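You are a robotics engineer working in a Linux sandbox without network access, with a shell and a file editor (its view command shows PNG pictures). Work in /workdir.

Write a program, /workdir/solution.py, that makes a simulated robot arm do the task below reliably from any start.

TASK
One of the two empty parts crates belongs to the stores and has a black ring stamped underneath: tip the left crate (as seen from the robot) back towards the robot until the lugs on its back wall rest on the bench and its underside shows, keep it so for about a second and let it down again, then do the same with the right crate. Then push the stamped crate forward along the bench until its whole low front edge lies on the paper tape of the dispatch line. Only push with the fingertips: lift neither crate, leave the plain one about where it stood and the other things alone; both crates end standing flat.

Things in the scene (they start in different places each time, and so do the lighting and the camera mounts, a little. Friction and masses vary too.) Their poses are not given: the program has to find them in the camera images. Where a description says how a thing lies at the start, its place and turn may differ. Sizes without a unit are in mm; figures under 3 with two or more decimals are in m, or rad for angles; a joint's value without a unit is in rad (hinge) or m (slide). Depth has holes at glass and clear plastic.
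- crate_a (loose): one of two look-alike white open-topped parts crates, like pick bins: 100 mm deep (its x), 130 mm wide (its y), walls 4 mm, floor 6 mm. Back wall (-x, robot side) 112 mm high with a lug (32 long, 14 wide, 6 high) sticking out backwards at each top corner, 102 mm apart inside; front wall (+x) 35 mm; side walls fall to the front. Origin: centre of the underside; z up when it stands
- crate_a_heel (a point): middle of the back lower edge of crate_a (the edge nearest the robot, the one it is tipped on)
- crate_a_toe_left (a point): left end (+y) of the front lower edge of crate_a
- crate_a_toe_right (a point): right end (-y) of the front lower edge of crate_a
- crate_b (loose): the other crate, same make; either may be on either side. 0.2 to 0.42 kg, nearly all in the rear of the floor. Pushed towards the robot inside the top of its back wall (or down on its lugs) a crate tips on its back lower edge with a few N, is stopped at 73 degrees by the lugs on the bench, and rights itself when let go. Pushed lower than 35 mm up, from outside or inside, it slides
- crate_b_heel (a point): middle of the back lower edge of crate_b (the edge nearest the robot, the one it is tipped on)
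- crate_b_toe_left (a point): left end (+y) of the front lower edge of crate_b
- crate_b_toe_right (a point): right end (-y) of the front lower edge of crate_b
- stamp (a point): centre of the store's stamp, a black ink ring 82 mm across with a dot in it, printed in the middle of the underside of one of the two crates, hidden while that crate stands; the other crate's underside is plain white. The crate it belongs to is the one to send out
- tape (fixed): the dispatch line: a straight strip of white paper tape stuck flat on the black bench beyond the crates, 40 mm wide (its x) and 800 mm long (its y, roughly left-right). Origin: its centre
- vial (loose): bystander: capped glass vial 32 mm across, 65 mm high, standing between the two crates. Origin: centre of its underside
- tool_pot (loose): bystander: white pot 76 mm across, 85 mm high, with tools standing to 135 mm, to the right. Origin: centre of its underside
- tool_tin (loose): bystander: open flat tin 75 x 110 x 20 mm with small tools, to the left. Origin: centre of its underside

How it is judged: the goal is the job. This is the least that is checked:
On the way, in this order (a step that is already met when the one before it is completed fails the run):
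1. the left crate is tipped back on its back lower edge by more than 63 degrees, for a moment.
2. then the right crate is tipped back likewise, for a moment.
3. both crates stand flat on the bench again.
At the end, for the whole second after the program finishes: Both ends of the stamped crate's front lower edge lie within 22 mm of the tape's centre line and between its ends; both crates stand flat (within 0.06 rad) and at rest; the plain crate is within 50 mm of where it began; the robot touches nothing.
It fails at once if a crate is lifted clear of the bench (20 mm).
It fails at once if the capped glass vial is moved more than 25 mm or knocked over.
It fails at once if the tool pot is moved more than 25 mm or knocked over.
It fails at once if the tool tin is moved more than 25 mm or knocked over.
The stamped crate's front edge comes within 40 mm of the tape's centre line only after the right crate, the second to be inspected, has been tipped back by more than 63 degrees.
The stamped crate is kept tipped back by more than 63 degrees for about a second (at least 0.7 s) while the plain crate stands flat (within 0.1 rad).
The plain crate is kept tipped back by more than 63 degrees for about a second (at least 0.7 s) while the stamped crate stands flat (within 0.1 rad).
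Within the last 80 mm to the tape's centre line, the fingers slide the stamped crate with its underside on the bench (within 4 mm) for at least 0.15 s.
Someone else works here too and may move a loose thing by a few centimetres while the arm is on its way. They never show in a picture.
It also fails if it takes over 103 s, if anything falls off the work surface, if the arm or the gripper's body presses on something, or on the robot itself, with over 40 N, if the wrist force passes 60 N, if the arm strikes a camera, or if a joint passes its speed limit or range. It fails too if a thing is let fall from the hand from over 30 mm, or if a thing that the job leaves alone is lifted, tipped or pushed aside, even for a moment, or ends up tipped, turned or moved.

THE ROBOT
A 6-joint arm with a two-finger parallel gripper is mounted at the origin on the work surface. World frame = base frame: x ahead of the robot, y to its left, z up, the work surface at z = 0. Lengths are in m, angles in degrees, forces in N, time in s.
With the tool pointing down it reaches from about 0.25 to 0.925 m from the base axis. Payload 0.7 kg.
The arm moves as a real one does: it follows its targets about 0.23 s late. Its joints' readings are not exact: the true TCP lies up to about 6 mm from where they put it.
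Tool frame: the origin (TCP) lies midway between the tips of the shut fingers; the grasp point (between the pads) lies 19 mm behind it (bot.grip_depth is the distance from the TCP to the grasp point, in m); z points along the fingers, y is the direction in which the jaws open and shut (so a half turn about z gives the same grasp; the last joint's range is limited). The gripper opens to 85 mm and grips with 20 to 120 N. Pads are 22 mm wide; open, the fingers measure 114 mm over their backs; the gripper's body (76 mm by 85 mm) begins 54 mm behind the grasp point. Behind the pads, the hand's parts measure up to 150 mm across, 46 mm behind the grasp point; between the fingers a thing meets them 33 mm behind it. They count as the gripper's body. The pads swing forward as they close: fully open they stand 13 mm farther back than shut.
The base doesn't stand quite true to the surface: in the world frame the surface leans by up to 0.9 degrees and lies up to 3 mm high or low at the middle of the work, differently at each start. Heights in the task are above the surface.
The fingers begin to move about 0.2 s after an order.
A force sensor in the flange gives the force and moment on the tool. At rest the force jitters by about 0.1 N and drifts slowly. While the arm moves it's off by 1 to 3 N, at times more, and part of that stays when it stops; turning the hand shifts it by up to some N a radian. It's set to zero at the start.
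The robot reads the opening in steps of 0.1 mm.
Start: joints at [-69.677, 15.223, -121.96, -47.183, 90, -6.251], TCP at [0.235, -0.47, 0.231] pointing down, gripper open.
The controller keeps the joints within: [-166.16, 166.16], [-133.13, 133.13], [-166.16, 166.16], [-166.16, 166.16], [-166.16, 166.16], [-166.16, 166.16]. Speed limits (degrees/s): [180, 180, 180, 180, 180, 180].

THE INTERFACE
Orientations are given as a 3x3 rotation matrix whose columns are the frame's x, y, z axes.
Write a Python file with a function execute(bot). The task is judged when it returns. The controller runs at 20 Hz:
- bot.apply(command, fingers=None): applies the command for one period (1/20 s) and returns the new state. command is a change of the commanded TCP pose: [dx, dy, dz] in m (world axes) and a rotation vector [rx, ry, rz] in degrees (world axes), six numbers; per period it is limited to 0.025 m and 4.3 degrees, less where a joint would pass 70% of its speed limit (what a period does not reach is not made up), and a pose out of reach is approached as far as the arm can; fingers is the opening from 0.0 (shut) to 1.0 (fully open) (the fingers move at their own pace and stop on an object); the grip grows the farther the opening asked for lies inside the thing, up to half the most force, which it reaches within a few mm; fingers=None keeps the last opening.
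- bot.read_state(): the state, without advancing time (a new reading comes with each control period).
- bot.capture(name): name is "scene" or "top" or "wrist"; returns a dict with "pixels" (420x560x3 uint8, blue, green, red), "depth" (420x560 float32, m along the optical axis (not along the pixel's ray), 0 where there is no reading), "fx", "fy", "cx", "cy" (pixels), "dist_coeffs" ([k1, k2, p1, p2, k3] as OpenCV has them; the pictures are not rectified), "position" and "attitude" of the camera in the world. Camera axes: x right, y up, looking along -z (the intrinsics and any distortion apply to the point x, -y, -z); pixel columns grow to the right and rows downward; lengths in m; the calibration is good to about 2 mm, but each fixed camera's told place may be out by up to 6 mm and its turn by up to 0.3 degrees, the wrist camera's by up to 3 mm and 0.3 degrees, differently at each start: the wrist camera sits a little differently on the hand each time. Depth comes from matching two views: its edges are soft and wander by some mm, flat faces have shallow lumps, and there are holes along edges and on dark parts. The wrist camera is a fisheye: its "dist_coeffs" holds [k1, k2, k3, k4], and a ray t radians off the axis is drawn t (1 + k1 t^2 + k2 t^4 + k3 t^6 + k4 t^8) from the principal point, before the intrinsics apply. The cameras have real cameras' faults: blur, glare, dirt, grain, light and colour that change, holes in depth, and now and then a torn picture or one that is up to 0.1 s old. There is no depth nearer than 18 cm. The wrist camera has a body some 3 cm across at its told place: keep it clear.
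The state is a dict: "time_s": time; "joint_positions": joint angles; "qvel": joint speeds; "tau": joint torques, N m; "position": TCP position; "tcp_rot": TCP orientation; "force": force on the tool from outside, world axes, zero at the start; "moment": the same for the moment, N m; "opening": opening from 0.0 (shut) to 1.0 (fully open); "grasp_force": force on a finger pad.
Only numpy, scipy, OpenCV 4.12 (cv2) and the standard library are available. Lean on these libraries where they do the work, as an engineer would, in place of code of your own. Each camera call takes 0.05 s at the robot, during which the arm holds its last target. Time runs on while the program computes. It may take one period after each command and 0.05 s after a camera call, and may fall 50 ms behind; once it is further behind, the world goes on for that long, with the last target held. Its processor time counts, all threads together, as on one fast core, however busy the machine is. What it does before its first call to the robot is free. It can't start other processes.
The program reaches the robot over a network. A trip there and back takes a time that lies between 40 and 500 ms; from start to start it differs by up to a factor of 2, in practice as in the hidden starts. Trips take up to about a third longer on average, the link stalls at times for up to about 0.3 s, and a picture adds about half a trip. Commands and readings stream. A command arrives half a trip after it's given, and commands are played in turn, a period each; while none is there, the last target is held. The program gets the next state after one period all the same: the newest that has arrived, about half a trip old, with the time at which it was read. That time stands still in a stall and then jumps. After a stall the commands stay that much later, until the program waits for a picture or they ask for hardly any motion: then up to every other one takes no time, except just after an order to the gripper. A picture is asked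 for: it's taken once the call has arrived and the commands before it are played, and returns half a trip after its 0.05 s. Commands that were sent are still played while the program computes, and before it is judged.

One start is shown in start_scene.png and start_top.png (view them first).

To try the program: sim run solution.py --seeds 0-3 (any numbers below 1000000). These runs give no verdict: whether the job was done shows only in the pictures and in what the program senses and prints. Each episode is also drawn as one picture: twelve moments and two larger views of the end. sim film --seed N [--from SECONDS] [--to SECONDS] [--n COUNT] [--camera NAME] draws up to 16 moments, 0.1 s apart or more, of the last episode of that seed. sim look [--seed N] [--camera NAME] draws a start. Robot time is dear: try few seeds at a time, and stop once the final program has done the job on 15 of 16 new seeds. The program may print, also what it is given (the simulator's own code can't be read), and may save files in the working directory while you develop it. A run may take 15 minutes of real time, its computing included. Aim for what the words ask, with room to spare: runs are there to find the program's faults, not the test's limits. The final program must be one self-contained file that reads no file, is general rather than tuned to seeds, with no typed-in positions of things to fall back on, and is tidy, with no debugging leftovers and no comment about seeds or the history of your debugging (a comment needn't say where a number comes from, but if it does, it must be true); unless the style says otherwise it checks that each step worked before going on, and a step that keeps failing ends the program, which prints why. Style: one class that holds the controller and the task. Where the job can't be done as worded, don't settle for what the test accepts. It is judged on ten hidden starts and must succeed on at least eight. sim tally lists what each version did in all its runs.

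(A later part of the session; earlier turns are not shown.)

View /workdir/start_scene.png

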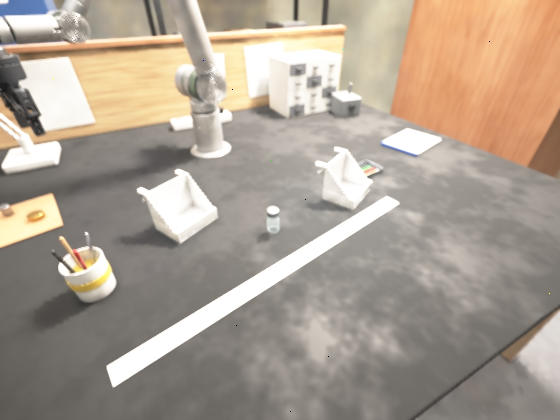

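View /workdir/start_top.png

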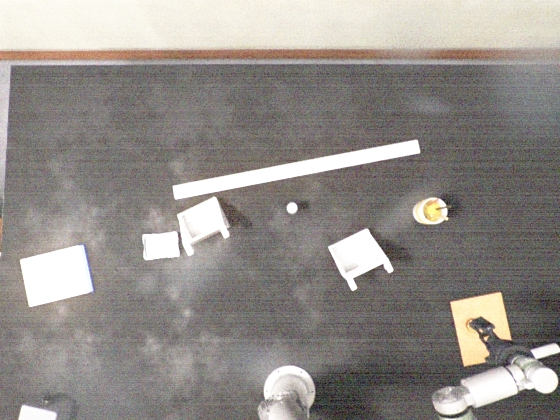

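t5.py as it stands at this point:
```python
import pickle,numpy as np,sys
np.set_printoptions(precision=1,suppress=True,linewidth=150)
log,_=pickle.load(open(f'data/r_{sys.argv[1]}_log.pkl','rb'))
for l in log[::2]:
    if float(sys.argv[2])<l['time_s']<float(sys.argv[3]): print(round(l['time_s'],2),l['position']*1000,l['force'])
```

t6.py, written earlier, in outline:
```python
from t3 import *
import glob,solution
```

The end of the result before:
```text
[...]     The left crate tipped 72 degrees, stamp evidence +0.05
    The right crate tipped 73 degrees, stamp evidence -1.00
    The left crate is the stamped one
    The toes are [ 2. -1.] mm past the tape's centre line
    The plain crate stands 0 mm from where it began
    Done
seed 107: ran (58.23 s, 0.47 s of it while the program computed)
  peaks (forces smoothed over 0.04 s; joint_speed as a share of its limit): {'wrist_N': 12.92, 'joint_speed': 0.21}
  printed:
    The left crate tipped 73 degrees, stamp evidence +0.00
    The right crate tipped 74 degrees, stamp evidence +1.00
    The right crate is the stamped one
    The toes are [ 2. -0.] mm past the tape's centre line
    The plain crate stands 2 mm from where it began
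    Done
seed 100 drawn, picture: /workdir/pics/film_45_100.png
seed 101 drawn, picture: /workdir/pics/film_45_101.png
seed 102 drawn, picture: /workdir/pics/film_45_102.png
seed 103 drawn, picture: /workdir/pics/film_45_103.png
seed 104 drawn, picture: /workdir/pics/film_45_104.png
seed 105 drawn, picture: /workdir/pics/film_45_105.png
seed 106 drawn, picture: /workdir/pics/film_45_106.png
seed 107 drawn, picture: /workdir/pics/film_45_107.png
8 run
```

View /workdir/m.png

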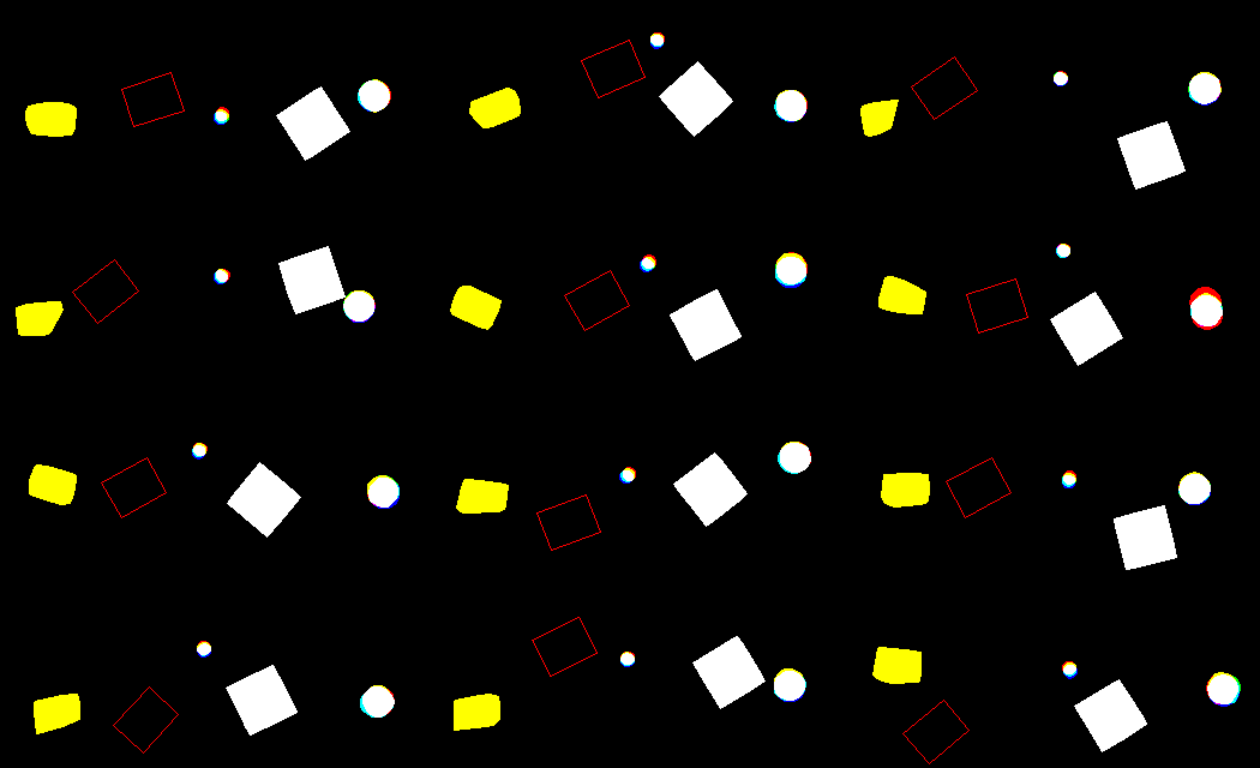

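```bash
cd /workdir; sim run solution.py --seeds 108-115; python3 - <<'E'
import cv2,glob,numpy as np
for n,rng in enumerate((range(100,108),range(108,116))):
    T=[]
    for k in rng:
        im=cv2.imread(sorted(glob.glob(f'pics/film_*_{k}.png'))[-1])
        a=im[0:225,0:300];b=im[450:675,900:1200]
        t=np.hstack([np.vstack([a,b]),im[675:1125,0:600]]); cv2.putText(t,str(k),(310,50),0,1,(0,0,255),2); T.append(t)
    cv2.imwrite(f'm{n}.png',np.vstack([np.hstack(T[i:i+2]) for i in range(0,8,2)]))
E
```

View /workdir/m0.png

View /workdir/m1.png

```text
seed 108: stopped at 103.01 s: out of time (103.01 s, 1.24 s of it while the program computed)
  peaks (forces smoothed over 0.04 s; joint_speed as a share of its limit): {'wrist_N': 42.46, 'joint_speed': 0.44}; upsets: ['crate_a was moved 27 mm at 3.0 s']
  printed:
    The left crate tipped 74 degrees, stamp evidence +0.00
    The right crate tipped 74 degrees, stamp evidence +1.00
    The right crate is the stamped one
    Shunting the stamped crate to get a clear run at the tape
    Trouble pushing the stamped crate to the tape: the hand met 22 N of resistance
    Trouble pushing the stamped crate to the tape: the hand met 21 N of resistance
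    Trouble pushing the stamped crate to the tape: the hand met 20 N of resistance
seed 109: ran (56.59 s, 0.34 s of it while the program computed)
  peaks (forces smoothed over 0.04 s; joint_speed as a share of its limit): {'wrist_N': 13.44, 'joint_speed': 0.21}
  printed:
    The left crate tipped 74 degrees, stamp evidence +0.78
    The right crate tipped 73 degrees, stamp evidence -1.00
    The left crate is the stamped one
    The toes are [ 1. -1.] mm past the tape's centre line
    The plain crate stands 1 mm from where it began
    Done
seed 110: ran (48.63 s, 0.32 s of it while the program computed)
  peaks (forces smoothed over 0.04 s; joint_speed as a share of its limit): {'wrist_N': 15.41, 'joint_speed': 0.19}
  printed:
    The left crate tipped 75 degrees, stamp evidence +0.05
    The right crate tipped 74 degrees, stamp evidence -1.00
    The left crate is the stamped one
    The toes are [-4.  0.] mm past the tape's centre line
    The plain crate stands 2 mm from where it began
    Done
seed 111: ran (79.59 s, 0.83 s of it while the program computed)
  peaks (forces smoothed over 0.04 s; joint_speed as a share of its limit): {'wrist_N': 9.99, 'joint_speed': 0.22}
  printed:
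    The left crate tipped 74 degrees, stamp evidence +0.00
    Shifting the right crate before tipping it
    The right crate tipped 73 degrees, stamp evidence -1.00
    The left crate is the stamped one
    The toes are [-8.  8.] mm past the tape's centre line
    The plain crate stands 14 mm from where it began
    Done
seed 112: ran (55.32 s, 0.22 s of it while the program computed)
  peaks (forces smoothed over 0.04 s; joint_speed as a share of its limit): {'wrist_N': 17.19, 'joint_speed': 0.21}
  printed:
    The left crate tipped 74 degrees, stamp evidence +0.16
    The right crate tipped 73 degrees, stamp evidence -1.00
    The left crate is the stamped one
    The toes are [ 2. -1.] mm past the tape's centre line
    The plain crate stands 2 mm from where it began
    Done
seed 113: ran (50.61 s, 0.26 s of it while the program computed)
  peaks (forces smoothed over 0.04 s; joint_speed as a share of its limit): {'wrist_N': 15.48, 'joint_speed': 0.2}
  printed:
    The left crate tipped 75 degrees, stamp evidence +0.00
    The right crate tipped 73 degrees, stamp evidence +1.00
    The right crate is the stamped one
    The toes are [2. 1.] mm past the tape's centre line
    The plain crate stands 1 mm from where it began
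    Done
seed 114: ran (51.47 s, 0.27 s of it while the program computed)
  peaks (forces smoothed over 0.04 s; joint_speed as a share of its limit): {'wrist_N': 12.68, 'joint_speed': 0.19}
  printed:
    The left crate tipped 73 degrees, stamp evidence +1.00
    The right crate tipped 73 degrees, stamp evidence -1.00
    The left crate is the stamped one
    The toes are [ 1. -0.] mm past the tape's centre line
    The plain crate stands 1 mm from where it began
    Done
seed 115: ran (60.57 s, 0.21 s of it while the program computed)
  peaks (forces smoothed over 0.04 s; joint_speed as a share of its limit): {'wrist_N': 13.5, 'joint_speed': 0.22}
  printed:
    The left crate tipped 76 degrees, stamp evidence -1.00
    The right crate tipped 73 degrees, stamp evidence +1.00
    The right crate is the stamped one
    The toes are [ 1. -0.] mm past the tape's centre line
    The plain crate stands 16 mm from where it began
    Done
seed 108 drawn, picture: /workdir/pics/film_53_108.png
seed 109 drawn, picture: /workdir/pics/film_53_109.png
seed 110 drawn, picture: /workdir/pics/film_53_110.png
seed 111 drawn, picture: /workdir/pics/film_53_111.png
seed 112 drawn, picture: /workdir/pics/film_53_112.png
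seed 113 drawn, picture: /workdir/pics/film_53_113.png
seed 114 drawn, picture: /workdir/pics/film_53_114.png
seed 115 drawn, picture: /workdir/pics/film_53_115.png
8 run
```

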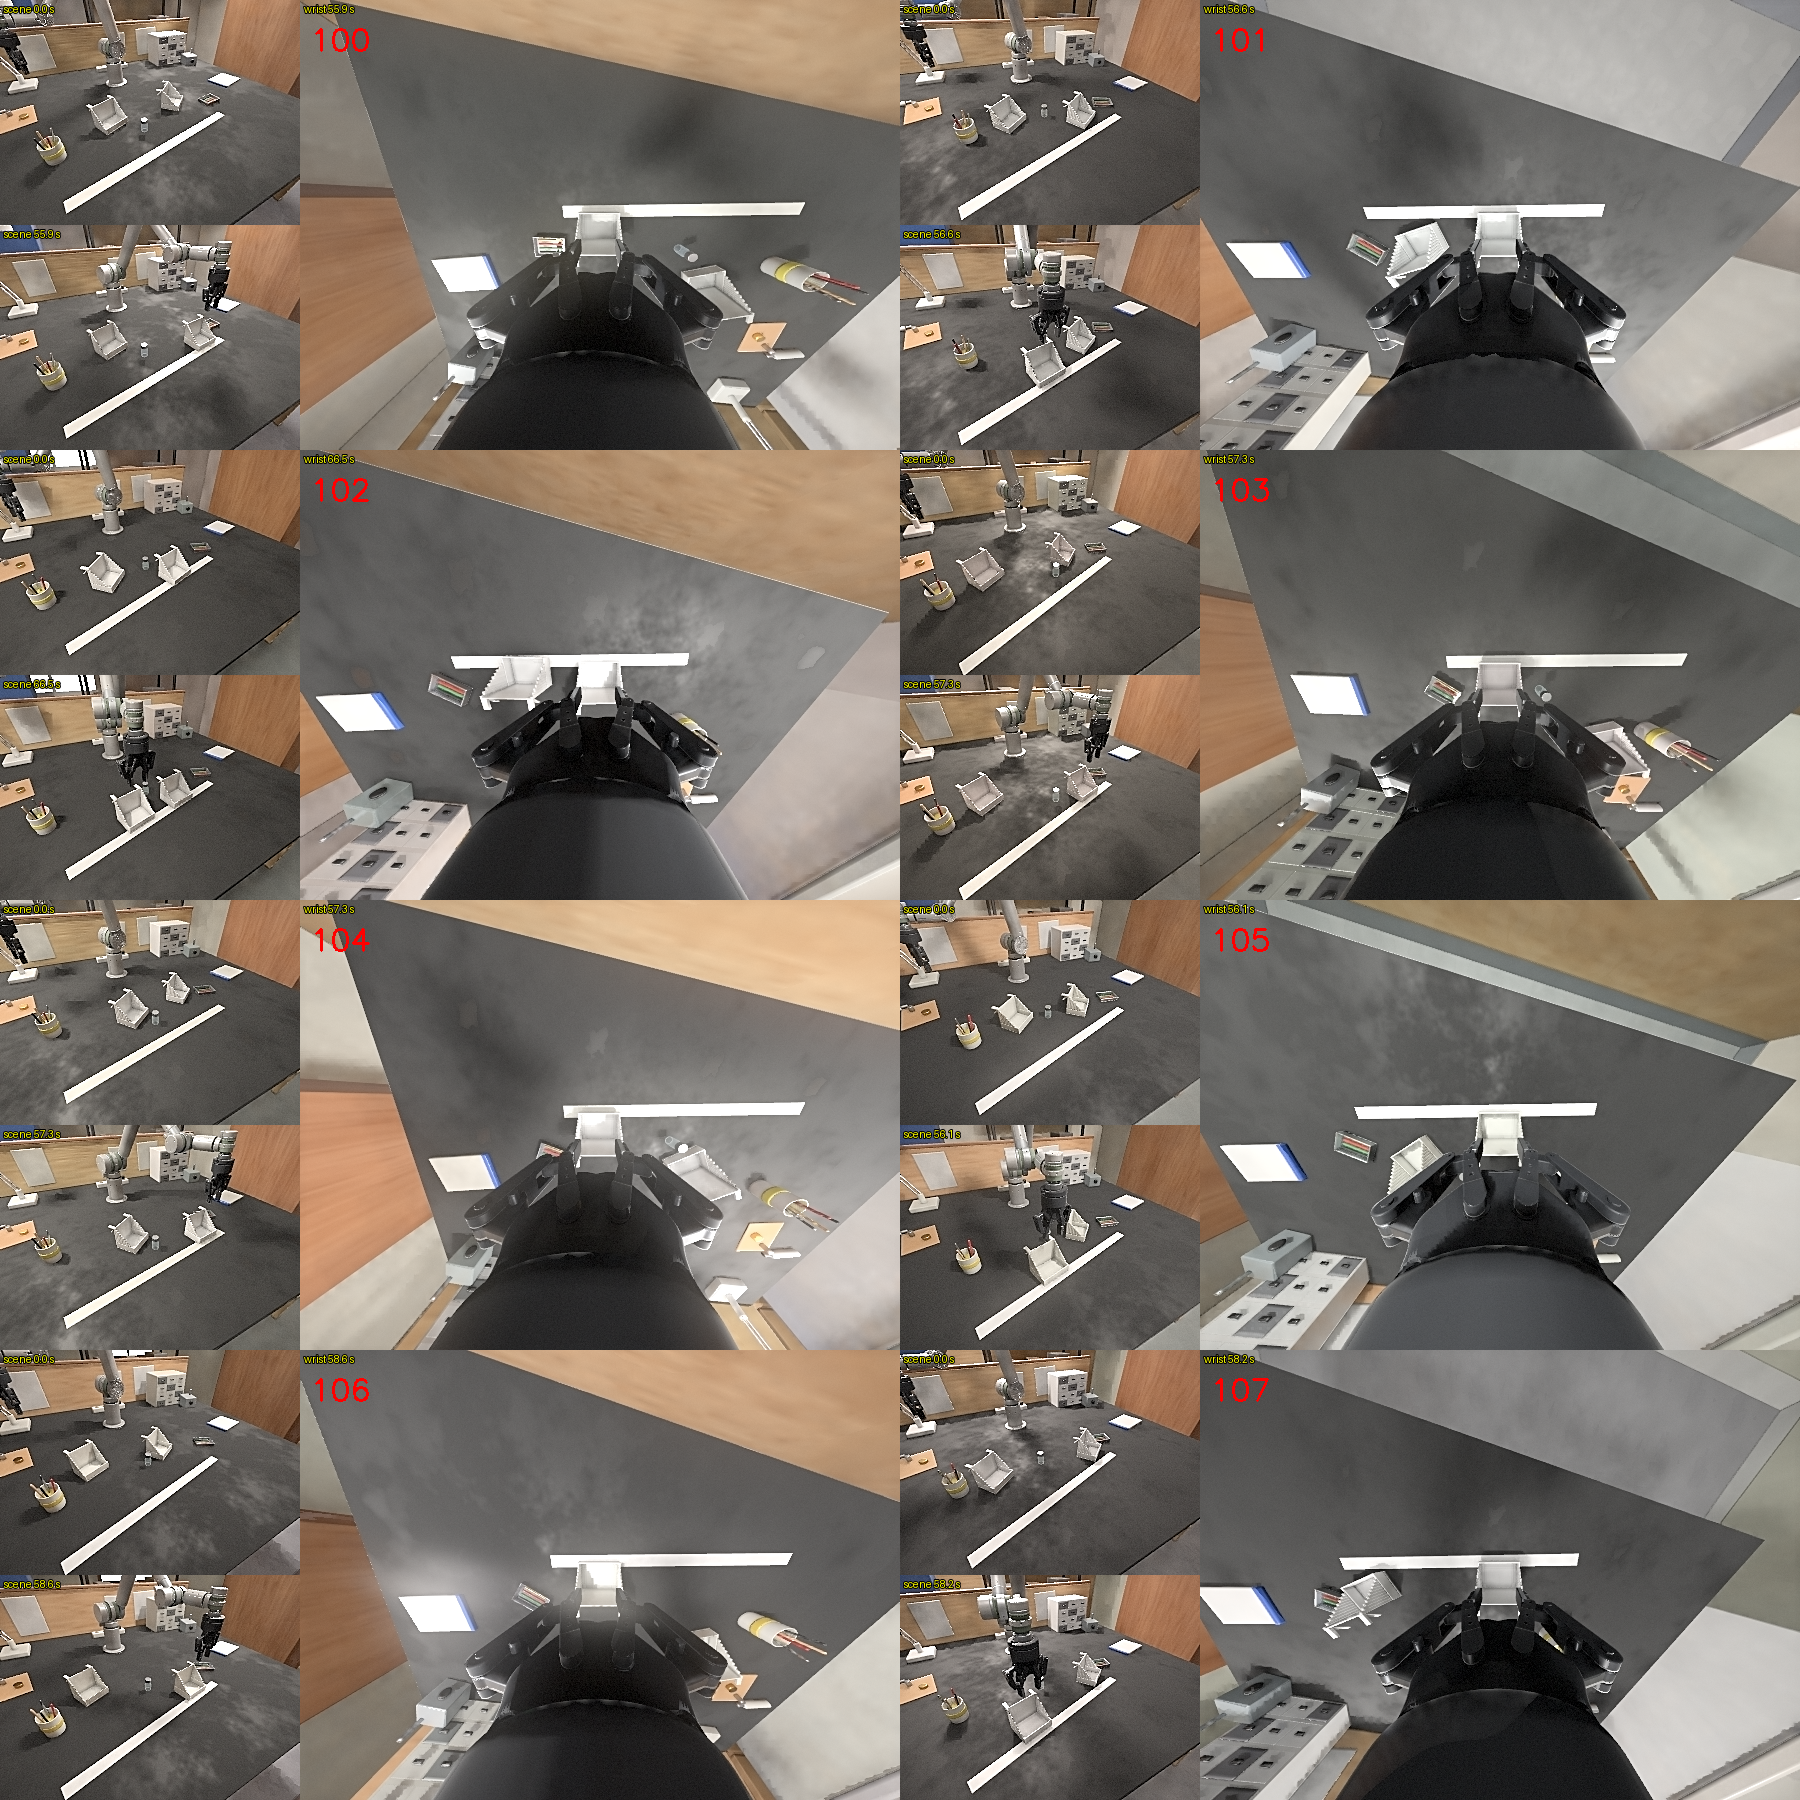

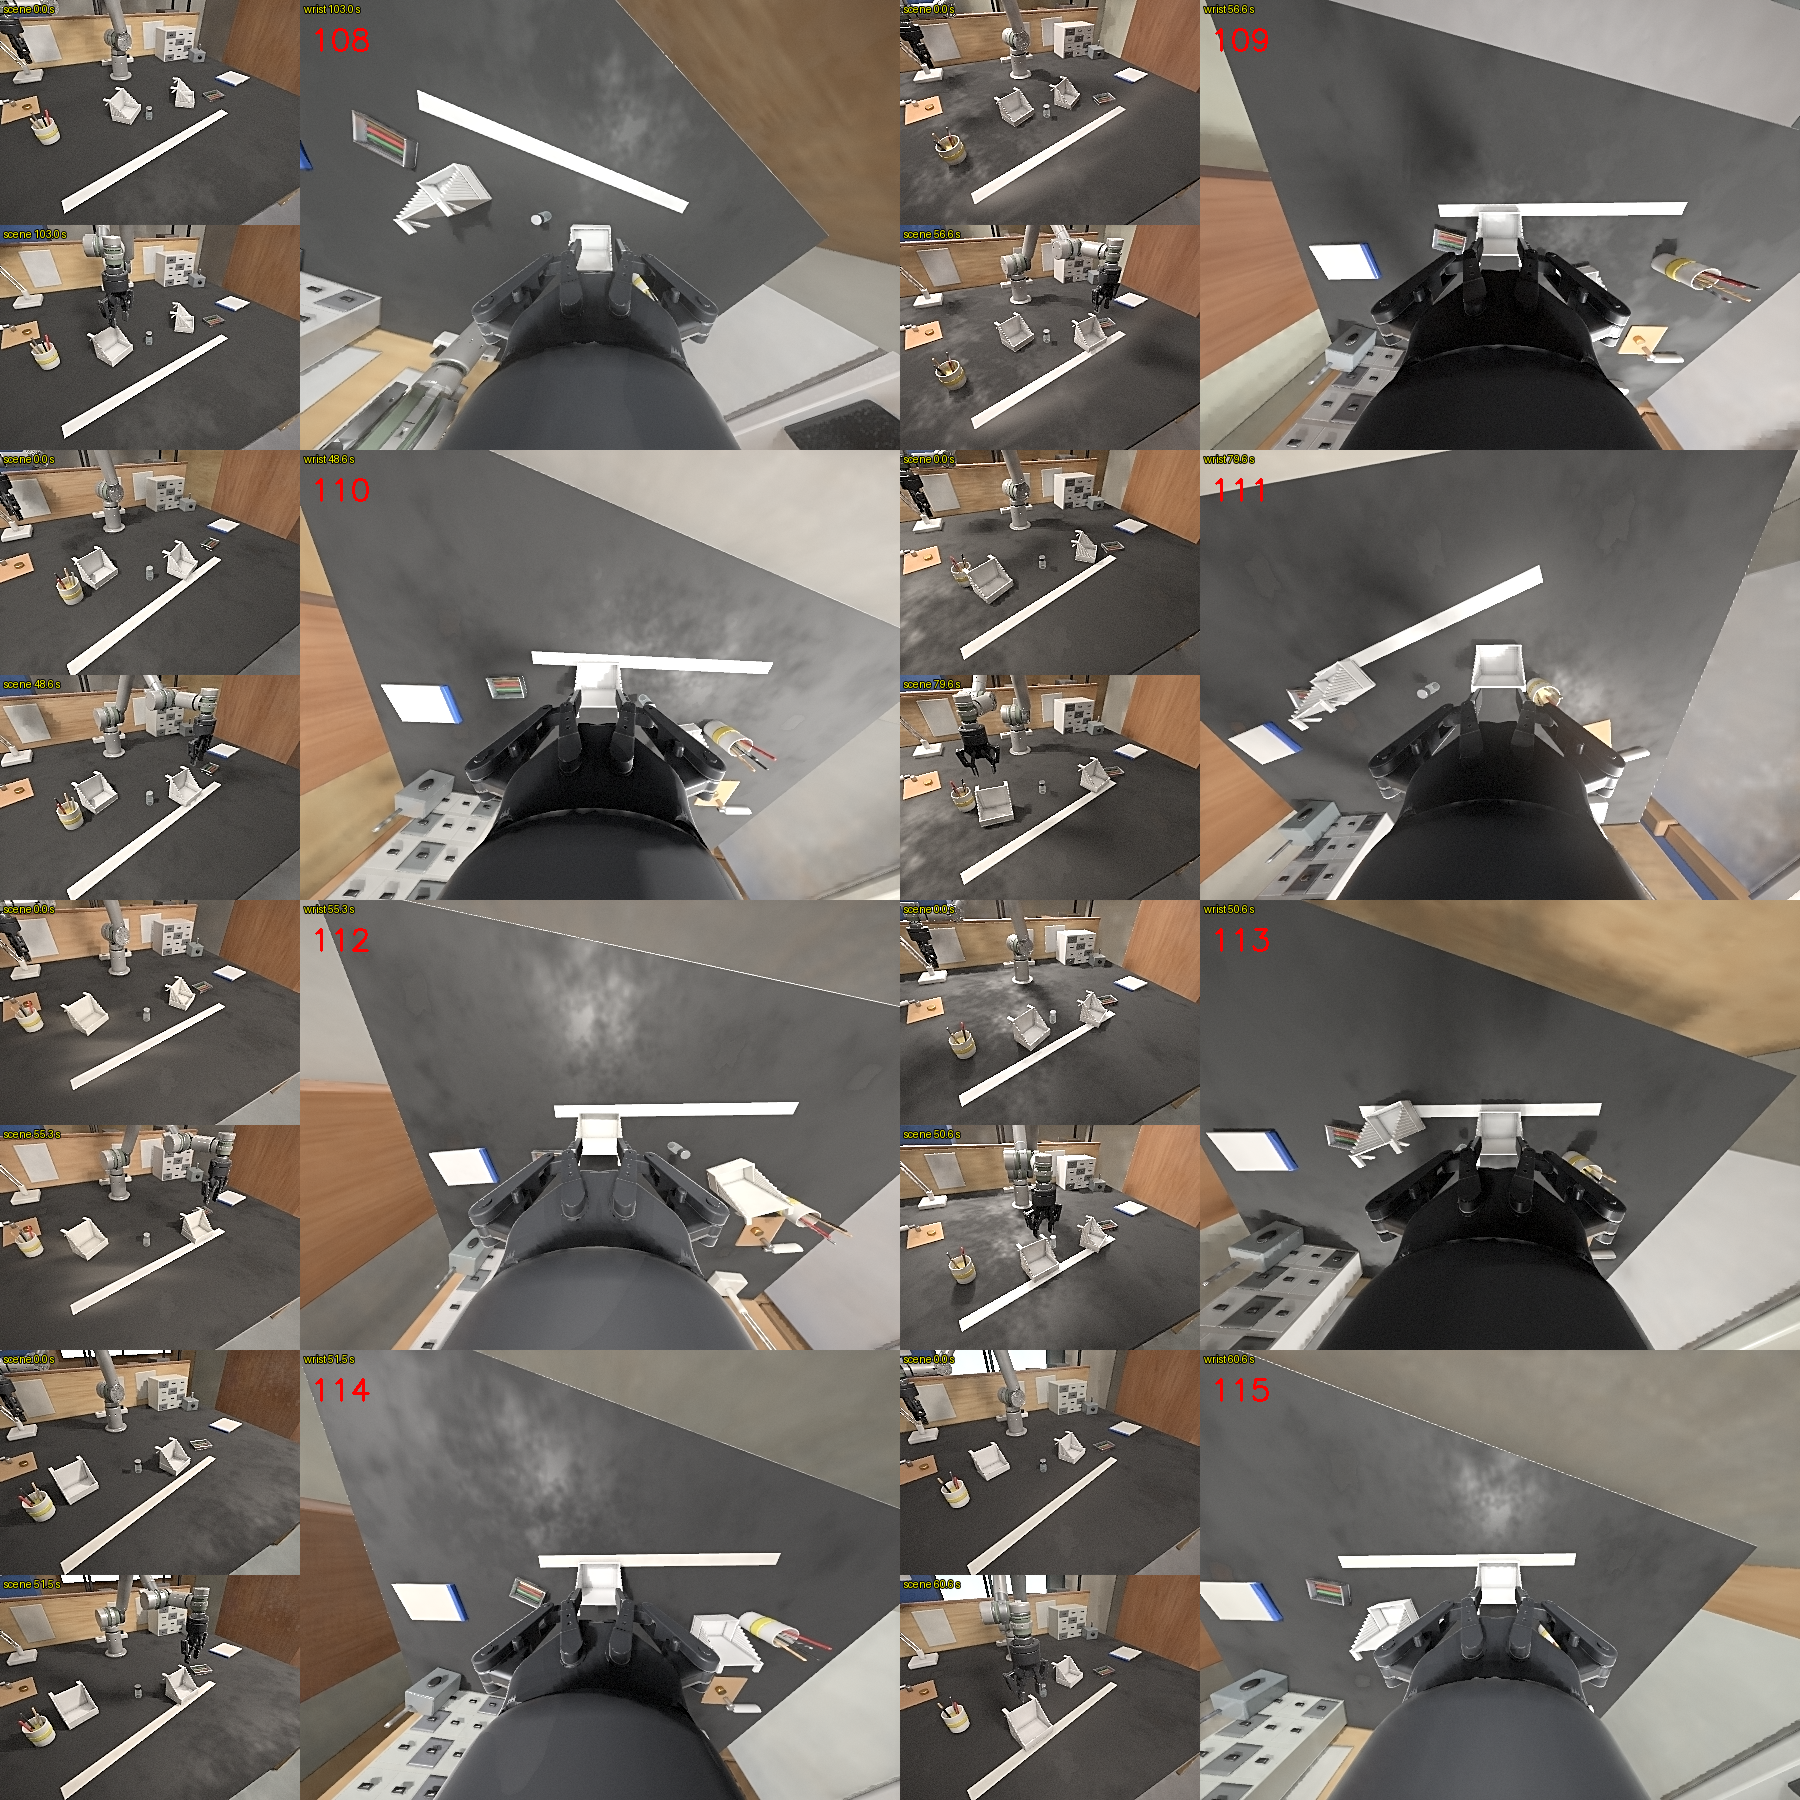

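```bash
cd /workdir; cp solution.py v2.py; cat solution.py wrap.txt > dbg.py; rm data/r_*; sim run dbg.py --seeds 108,115
```

```text
seed 108: ran (91.82 s, 1.45 s of it while the program computed)
  peaks (forces smoothed over 0.04 s; joint_speed as a share of its limit): {'wrist_N': 43.75, 'joint_speed': 0.44}; upsets: ['crate_a was moved 27 mm at 2.9 s']
  printed:
     t 4.8 hover 0 [468.4 257.5  55.4] off [ 0. -6.] room 52 77
     t 15.0 hold Fz 4.7 11.0 z 30.6
    The left crate tipped 74 degrees, stamp evidence +0.00
     t 21.1 hover 1 [ 449.  -109.3   48.2] off [ 1.9 -2.6] room 74 99
     t 31.5 hold Fz 5.9 10.9 z 30.8
    The right crate tipped 74 degrees, stamp evidence +1.00
    The right crate is the stamped one
     t 36.4 hover 1 [ 447.8 -109.8   47.8] off [ 2.4 -2.5] room 75 100
    Shunting the stamped crate to get a clear run at the tape
     t 52.5 push -90 [ 53.5 -72.  -17.3] err [0. 0. 0.] room 90 to [ 501.3 -181.8   30.5] F [5.  4.5 9.1]
     t 59.9 hover 1 [ 511.6 -188.1   30.8] off [ 1.3 -1.3] room 92 99
     t 67.6 LOST 1
    Trouble pushing the stamped crate to the tape: the hand met 21 N of resistance
     t 75.3 hover 1 [ 514.8 -183.7   27.2] off [ 1.1 -1.2] room 90 106
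     t 83.0 LOST 1
    Trouble pushing the stamped crate to the tape: the hand met 20 N of resistance
    Stopped: no time is left for pushing the stamped crate to the tape again
    file 108346
    force jumps [14, 15, 16, 31, 32, 45, 47, 48, 53, 66, 69, 70, 81, 82, 84, 85, 86]
seed 115: ran (61.95 s, 1.3 s of it while the program computed)
  peaks (forces smoothed over 0.04 s; joint_speed as a share of its limit): {'wrist_N': 12.34, 'joint_speed': 0.22}
  printed:
     t 4.6 hover 0 [477.  186.3  26.5] off [-3.4  7.6] room 90 99
     t 15.3 hold Fz 4.6 12.8 z 30.9
    The left crate tipped 76 degrees, stamp evidence -1.00
     t 21.8 hover 1 [ 404.6 -242.4   18.7] off [-2.3  7.9] room 99 97
     t 32.9 hold Fz 6.0 11.4 z 31.6
    The right crate tipped 73 degrees, stamp evidence +1.00
    The right crate is the stamped one
     t 38.1 hover 1 [ 399.1 -244.3   19. ] off [-1.7  7.4] room 98 95
     t 45.6 push 0 [56.2 21.1  0.1] err [ 2.4  0.5 -1.4] room 92 to [ 455.3 -223.2   19.1] F [4.6 2.  6.4]
     t 48.0 push 0 [56.9 18.9  2.7] err [-1.2  0.4 -0.6] room 92 to [ 514.7 -203.8   20.4] F [3.3 1.9 5.7]
     t 50.6 push 0 [58.2 14.8 -6. ] err [ 1.   0.2 -1. ] room 96 to [ 571.7 -188.6   13.7] F [2.3 1.3 4.1]
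     t 53.2 push 0 [58.8 12.3  1.7] err [0.4 1.2 0. ] room 96 to [ 631.5 -176.1   14.4] F [1.5 1.1 2.9]
     t 55.5 push 0 [57.9 15.7  1.8] err [ 0.   0.1 -0.9] room 116 to [ 689.7 -159.2   16.2] F [1.3 1.2 1.9]
     t 57.2 push 0 [28.4  9.   1.6] err [-1.   0.2 -0.1] room 133 to [ 718.2 -150.    16.9] F [1.5 0.8 2.5]
    The toes are [ 1. -1.] mm past the tape's centre line
    The plain crate stands 15 mm from where it began
    Done
    file 110272
    force jumps [15, 16, 32, 33, 34]
seed 108 drawn, picture: /workdir/pics/film_55_108.png
seed 115 drawn, picture: /workdir/pics/film_55_115.png
2 run
```

```bash
cd /workdir; python3 t5.py 108346 43 55 | awk 'NR%2'; echo; python3 t5.py 108346 64 71; cat > t9.py <<'E'
from t6 import *
for k,i,lo,hi in ((110272,0,3,25),(108346,1,64,70)):
    log,maps,caps=load(k); s=CrateDispatcher(B(caps)); s.survey(); g=[m for m in maps if m[3]==i][-1 if i else 0][1][i]
    for c in caps:
        if c['name']=='scene' and lo<c['t']<hi:
            v=s.level('scene',c); print(round(c['t'],1),[(f(r[0]),r[1]) for r in (s.fit_crate(v,g),s.fit_crate(v,g,STOP_TILT if i==0 else 0.))])
E
python3 t9.py; sim film --seed 108 --from 64 --to 72 --n 16; sim film --seed 115 --from 8 --to 20 --n 16; ls -t pics | head -3
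```

```text
43.04 [391.9 -60.8  74.1] [-0.5 -0.3 -1. ]
43.24 [391.9 -60.8  74.1] [-0.4 -0.3 -0.9]
43.68 [391.9 -60.8  74.1] [-0.5 -0.2 -0.6]
43.88 [392.1 -60.8  72.8] [-0.3 -0.4 -0.3]
44.08 [393.8 -60.6  66.2] [ 0.2 -0.5 -0.3]
44.27 [396.  -60.3  56.6] [-0.4 -0.4 -0.2]
44.48 [398.4 -60.1  45.6] [-0.5 -0.6 -0.3]
44.68 [400.6 -59.9  34.8] [ 0.  -1.  -0.5]
44.88 [402.3 -59.7  25.2] [-0.9 -0.6 -0.7]
45.08 [402.9 -59.4  21.2] [-2.1  1.5  1.2]
45.28 [403.1 -59.3  20.4] [-4.2  2.6  4.5]
45.48 [403.1 -59.4  20.3] [-4.   2.6  4.8]
45.67 [403.1 -59.4  20.3] [-4.2  2.8  5. ]
45.88 [403.1 -59.4  20.3] [-4.3  2.7  5. ]
46.08 [403.1 -59.4  20.3] [-4.2  2.6  5. ]
46.27 [403.1 -59.4  20.3] [-4.2  2.4  4.9]
46.48 [403.1 -59.4  20.3] [-4.3  2.7  4.8]
46.68 [403.1 -59.4  20.3] [-4.4  2.7  4.9]
47.11 [403.1 -59.4  20.3] [-4.3  2.7  4.7]
47.32 [403.4 -59.4  20.2] [-4.   2.4  4.2]
47.52 [407.1 -60.2  21.5] [-1.6 -0.2 -1.8]
47.7 [412.5 -64.8  24.1] [-1.3  0.4 -2.4]
47.92 [414.6 -68.4  23.2] [-2.7  1.6  1.1]
48.12 [416.6 -69.6  23. ] [-5.9  3.9  6.4]
48.31 [421.2 -72.3  23. ] [-5.4  3.7  5.8]
48.52 [427.1 -76.   23.1] [-4.4  4.2  5.3]
48.72 [432.8 -79.8  23.1] [-4.6  4.3  5.5]
48.92 [438.4 -83.7  23.1] [-4.2  3.9  5.2]
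49.11 [443.6 -87.6  23.1] [-4.   3.8  4.8]
49.32 [449.3 -91.9  23.2] [-3.9  3.9  4.8]
49.51 [454.4 -96.   23.2] [-3.9  4.3  5. ]
49.71 [ 459.6 -100.5   23.2] [-3.8  4.6  5.3]
49.92 [ 464.9 -105.2   23.2] [-3.4  4.2  4.5]
50.12 [ 469.9 -109.9   23.3] [-3.2  4.5  4.7]
50.29 [ 474.2 -114.    23.3] [-3.2  4.6  4.6]
50.52 [ 479.6 -119.5   23.3] [-2.7  4.   4.4]
50.72 [ 482.8 -123.1   23.3] [-2.3  4.   4.6]
50.9 [ 483.7 -124.    23.3] [-3.   4.3  4.6]
51.12 [ 483.8 -124.2   23.3] [-3.1  4.   4.7]
51.31 [ 483.9 -124.2   23.3] [-3.1  4.2  4.5]
51.52 [ 483.9 -124.2   23.3] [-3.1  4.1  4.7]
51.7 [ 483.9 -124.2   23.3] [-3.1  4.1  4.8]
51.9 [ 483.9 -124.2   23.3] [-3.   4.1  5. ]
52.1 [ 483.9 -124.2   23.3] [-3.1  4.   4.6]
52.31 [ 483.9 -124.2   23.3] [-3.2  4.1  4.7]
52.51 [ 483.9 -124.2   23.3] [-3.3  3.9  4.8]
52.71 [ 483.9 -124.2   23.3] [-3.2  4.3  4.8]
52.91 [ 483.8 -124.3   23.3] [-1.3  3.6  2.7]
53.11 [ 481.8 -122.8   24. ] [ 0.  -0.5 -0.7]
53.31 [ 478.9 -118.8   24.5] [ 0.2 -0.6 -1.3]
53.51 [ 478.1 -117.6   43.1] [-0.1 -1.  -1.3]
53.69 [ 478.8 -117.6   72.9] [ 0.1 -0.4 -0.7]
53.92 [ 479.1 -117.6  112. ] [ 0.5 -1.  -0.1]
54.12 [ 476.6 -117.1  145.9] [ 0.1 -0.3 -1.1]
54.3 [ 476.1 -117.   175.6] [ 0.5 -0.4 -0.9]
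54.52 [ 476.3 -117.1  193.1] [ 0.2 -0.6 -1.1]
54.71 [ 477.4 -117.3  196. ] [-0.5 -0.8 -1.3]
54.83 [ 477.9 -117.   196.7] [-0.7 -0.8 -1.5]

64.03 [ 558.5 -175.5   79.5] [-2.1 -1.9  0.5]
64.09 [ 558.5 -175.5   79.5] [-2.3 -1.7  0.6]
64.47 [ 558.5 -175.5   79.4] [-2.1 -1.6  0.5]
64.58 [ 558.5 -175.5   79.5] [-2.2 -1.9  0.4]
64.67 [ 558.6 -175.6   79.4] [-2.1 -2.   0.4]
64.74 [ 558.7 -175.6   78.8] [-2.1 -1.6  0.5]
64.86 [ 558.6 -175.6   76.2] [-2.5 -1.8  0.5]
64.97 [ 558.5 -175.5   71.2] [-2.4 -1.8  0.3]
65.06 [ 558.5 -175.5   66.8] [-2.3 -1.8  0.5]
65.17 [ 558.4 -175.5   60.7] [-2.2 -2.2  0.3]
65.26 [ 558.5 -175.5   55.6] [-2.1 -1.8 -0.5]
65.38 [ 558.4 -175.5   49.3] [-2.  -1.6  0.2]
65.47 [ 558.5 -175.5   44.1] [-1.7 -1.1  0.6]
65.58 [ 558.5 -175.5   38.6] [-1.6 -1.8  0.5]
65.67 [ 558.4 -175.5   32.9] [-2.7 -2.1  0.3]
65.78 [ 559.1 -175.5   29. ] [-12.    3.9  26.6]
65.88 [ 561.  -174.8   28.7] [-13.3   8.3  35.9]
65.97 [ 562.  -174.3   28.5] [-12.4   9.6  39. ]
66.08 [ 562.4 -174.    28.4] [-12.   10.1  40.6]
66.17 [ 562.6 -173.9   28.4] [-12.2  10.2  40.7]
66.27 [ 562.7 -173.9   28.4] [-11.8  10.3  40.8]
66.38 [ 562.7 -173.9   28.4] [-11.9  10.2  40.8]
66.47 [ 562.7 -173.9   28.4] [-11.6  10.2  41. ]
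66.58 [ 562.8 -173.9   28.4] [-11.6  10.3  41.1]
66.67 [ 562.8 -173.9   28.4] [-11.7  10.3  40.8]
66.77 [ 562.8 -173.9   28.4] [-11.7  10.3  40.9]
66.88 [ 562.8 -173.9   28.4] [-11.8  10.2  40.9]
66.97 [ 562.8 -173.9   28.4] [-11.9  10.5  40.9]
67.07 [ 562.8 -173.8   28.4] [-11.7  10.4  40.9]
67.17 [ 562.8 -173.8   28.4] [-11.7  10.1  40.8]
67.26 [ 562.8 -173.9   28.4] [-11.7  10.4  40.8]
67.38 [ 562.8 -173.9   28.4] [-11.6  10.3  41. ]
67.47 [ 562.8 -173.9   28.4] [-11.7  10.3  40.9]
67.58 [ 562.8 -173.8   28.4] [-11.7  10.4  40.8]
68.07 [ 562.8 -173.8   28.4] [-11.7  10.3  40.8]
68.16 [ 562.8 -173.8   28.4] [-11.8  10.5  40.9]
68.24 [ 562.8 -173.9   28.4] [-11.7  10.4  40.8]
68.24 [ 562.8 -173.9   28.4] [-11.7  10.4  40.8]
68.46 [ 563.1 -173.3   28.4] [-9.1  6.5 39.2]
68.57 [ 564.  -172.9   28.4] [-8.7  7.5 37.5]
68.65 [ 564.7 -172.5   28.3] [-8.1  7.4 35.5]
68.77 [ 566.7 -171.2   28. ] [-6.   5.9 30.9]
68.86 [ 568.4 -170.1   27.6] [-4.1  5.5 27. ]
68.97 [ 569.9 -169.1   27.2] [-3.3  4.5 24.4]
69.04 [ 570.5 -168.7   27. ] [-3.   3.6 23.3]
69.16 [ 571.7 -168.    26.6] [-2.1  2.9 20. ]
69.27 [ 573.5 -166.8   25.8] [-2.   1.7 15.6]
69.36 [ 575.4 -165.6   24.8] [-2.  -0.  10.5]
69.47 [ 577.9 -164.7   24.1] [-5.7 -3.8 11.1]
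69.57 [ 580.9 -163.4   23.5] [-5.1 -3.8  7.1]
69.67 [ 583.5 -161.9   23. ] [-4.9 -2.9  4.6]
69.77 [ 585.6 -161.4   22.9] [-4.8 -1.5  1.7]
69.87 [ 589.6 -162.7   24.3] [-4.7 -1.2  1.6]
69.94 [ 593.  -163.9   27.3] [-1.8 -1.5 -0.8]
70.06 [ 595.4 -164.8   33.3] [-1.9 -1.9 -1.1]
70.08 [ 595.5 -164.8   34.5] [-1.5 -2.2 -1.2]
70.27 [ 597.1 -165.4   57.7] [-2.6 -1.9 -0.5]
70.37 [ 597.6 -165.6   73.8] [-2.7 -1.4 -0.7]
70.47 [ 597.8 -165.7   90.6] [-2.2 -1.7 -0.3]
70.57 [ 597.8 -165.7  107.6] [-2.1 -1.2  0.5]
70.67 [ 597.9 -165.7  124.8] [-3.  -1.6 -0.7]
70.77 [ 597.9 -165.7  142. ] [-1.8 -1.6 -0.4]
70.87 [ 597.9 -165.7  159.2] [-1.8 -1.9 -0.8]
70.96 [ 598.  -165.7  174. ] [-2.8 -2.2 -0.1]
5.1 [(array([477. , 186.3,  26.5]), np.True_), (array([481.1, 190.9,  32.1,  74.1]), np.False_)]
5.4 [(array([476.6, 185.8,  26.4]), np.True_), (array([483.3, 194.8,  33.3,  76.1]), np.False_)]
8.7 [(array([476.8, 185.7,  26.7]), np.True_), (array([485.2, 199. ,  34.8,  94.8]), np.False_)]
14.6 [(array([483.9, 187.8,  26.6]), np.False_), (array([476. , 184.8,  25.9,  75.8]), np.True_)]
14.8 [(array([480.6, 193.1,  31.5]), np.False_), (array([476.1, 185.6,  26.3,  75.7]), np.True_)]
15.2 [(array([481.9, 189.7,  29.2]), np.False_), (array([476.2, 184.6,  25.7,  75.9]), np.True_)]
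19.3 [(array([462.8, 178.9,  24.8]), np.True_), (array([495.1, 197.7,  28.3,  78.6]), np.False_)]
22.5 [(array([462.5, 178.7,  25.1]), np.True_), (array([493. , 196. ,  28. ,  70.7]), np.False_)]
22.9 [(array([462.2, 177.7,  24.7]), np.True_), (array([498.8, 197.3,  26.9,  78. ]), np.False_)]
64.4 [(array([ 511.6, -188.5,   30.7]), np.True_), (array([ 510.8, -189. ,   30.5,   -1.3]), np.True_)]
67.8 [(array([ 518.7, -183.7,   35.3]), np.False_), (array([ 530.4, -176.7,   33. ,    6.7]), np.False_)]
picture: /workdir/pics/part_3_108.png
picture: /workdir/pics/part_4_115.png
part_4_115.png
part_3_108.png
film_55_115.png
```

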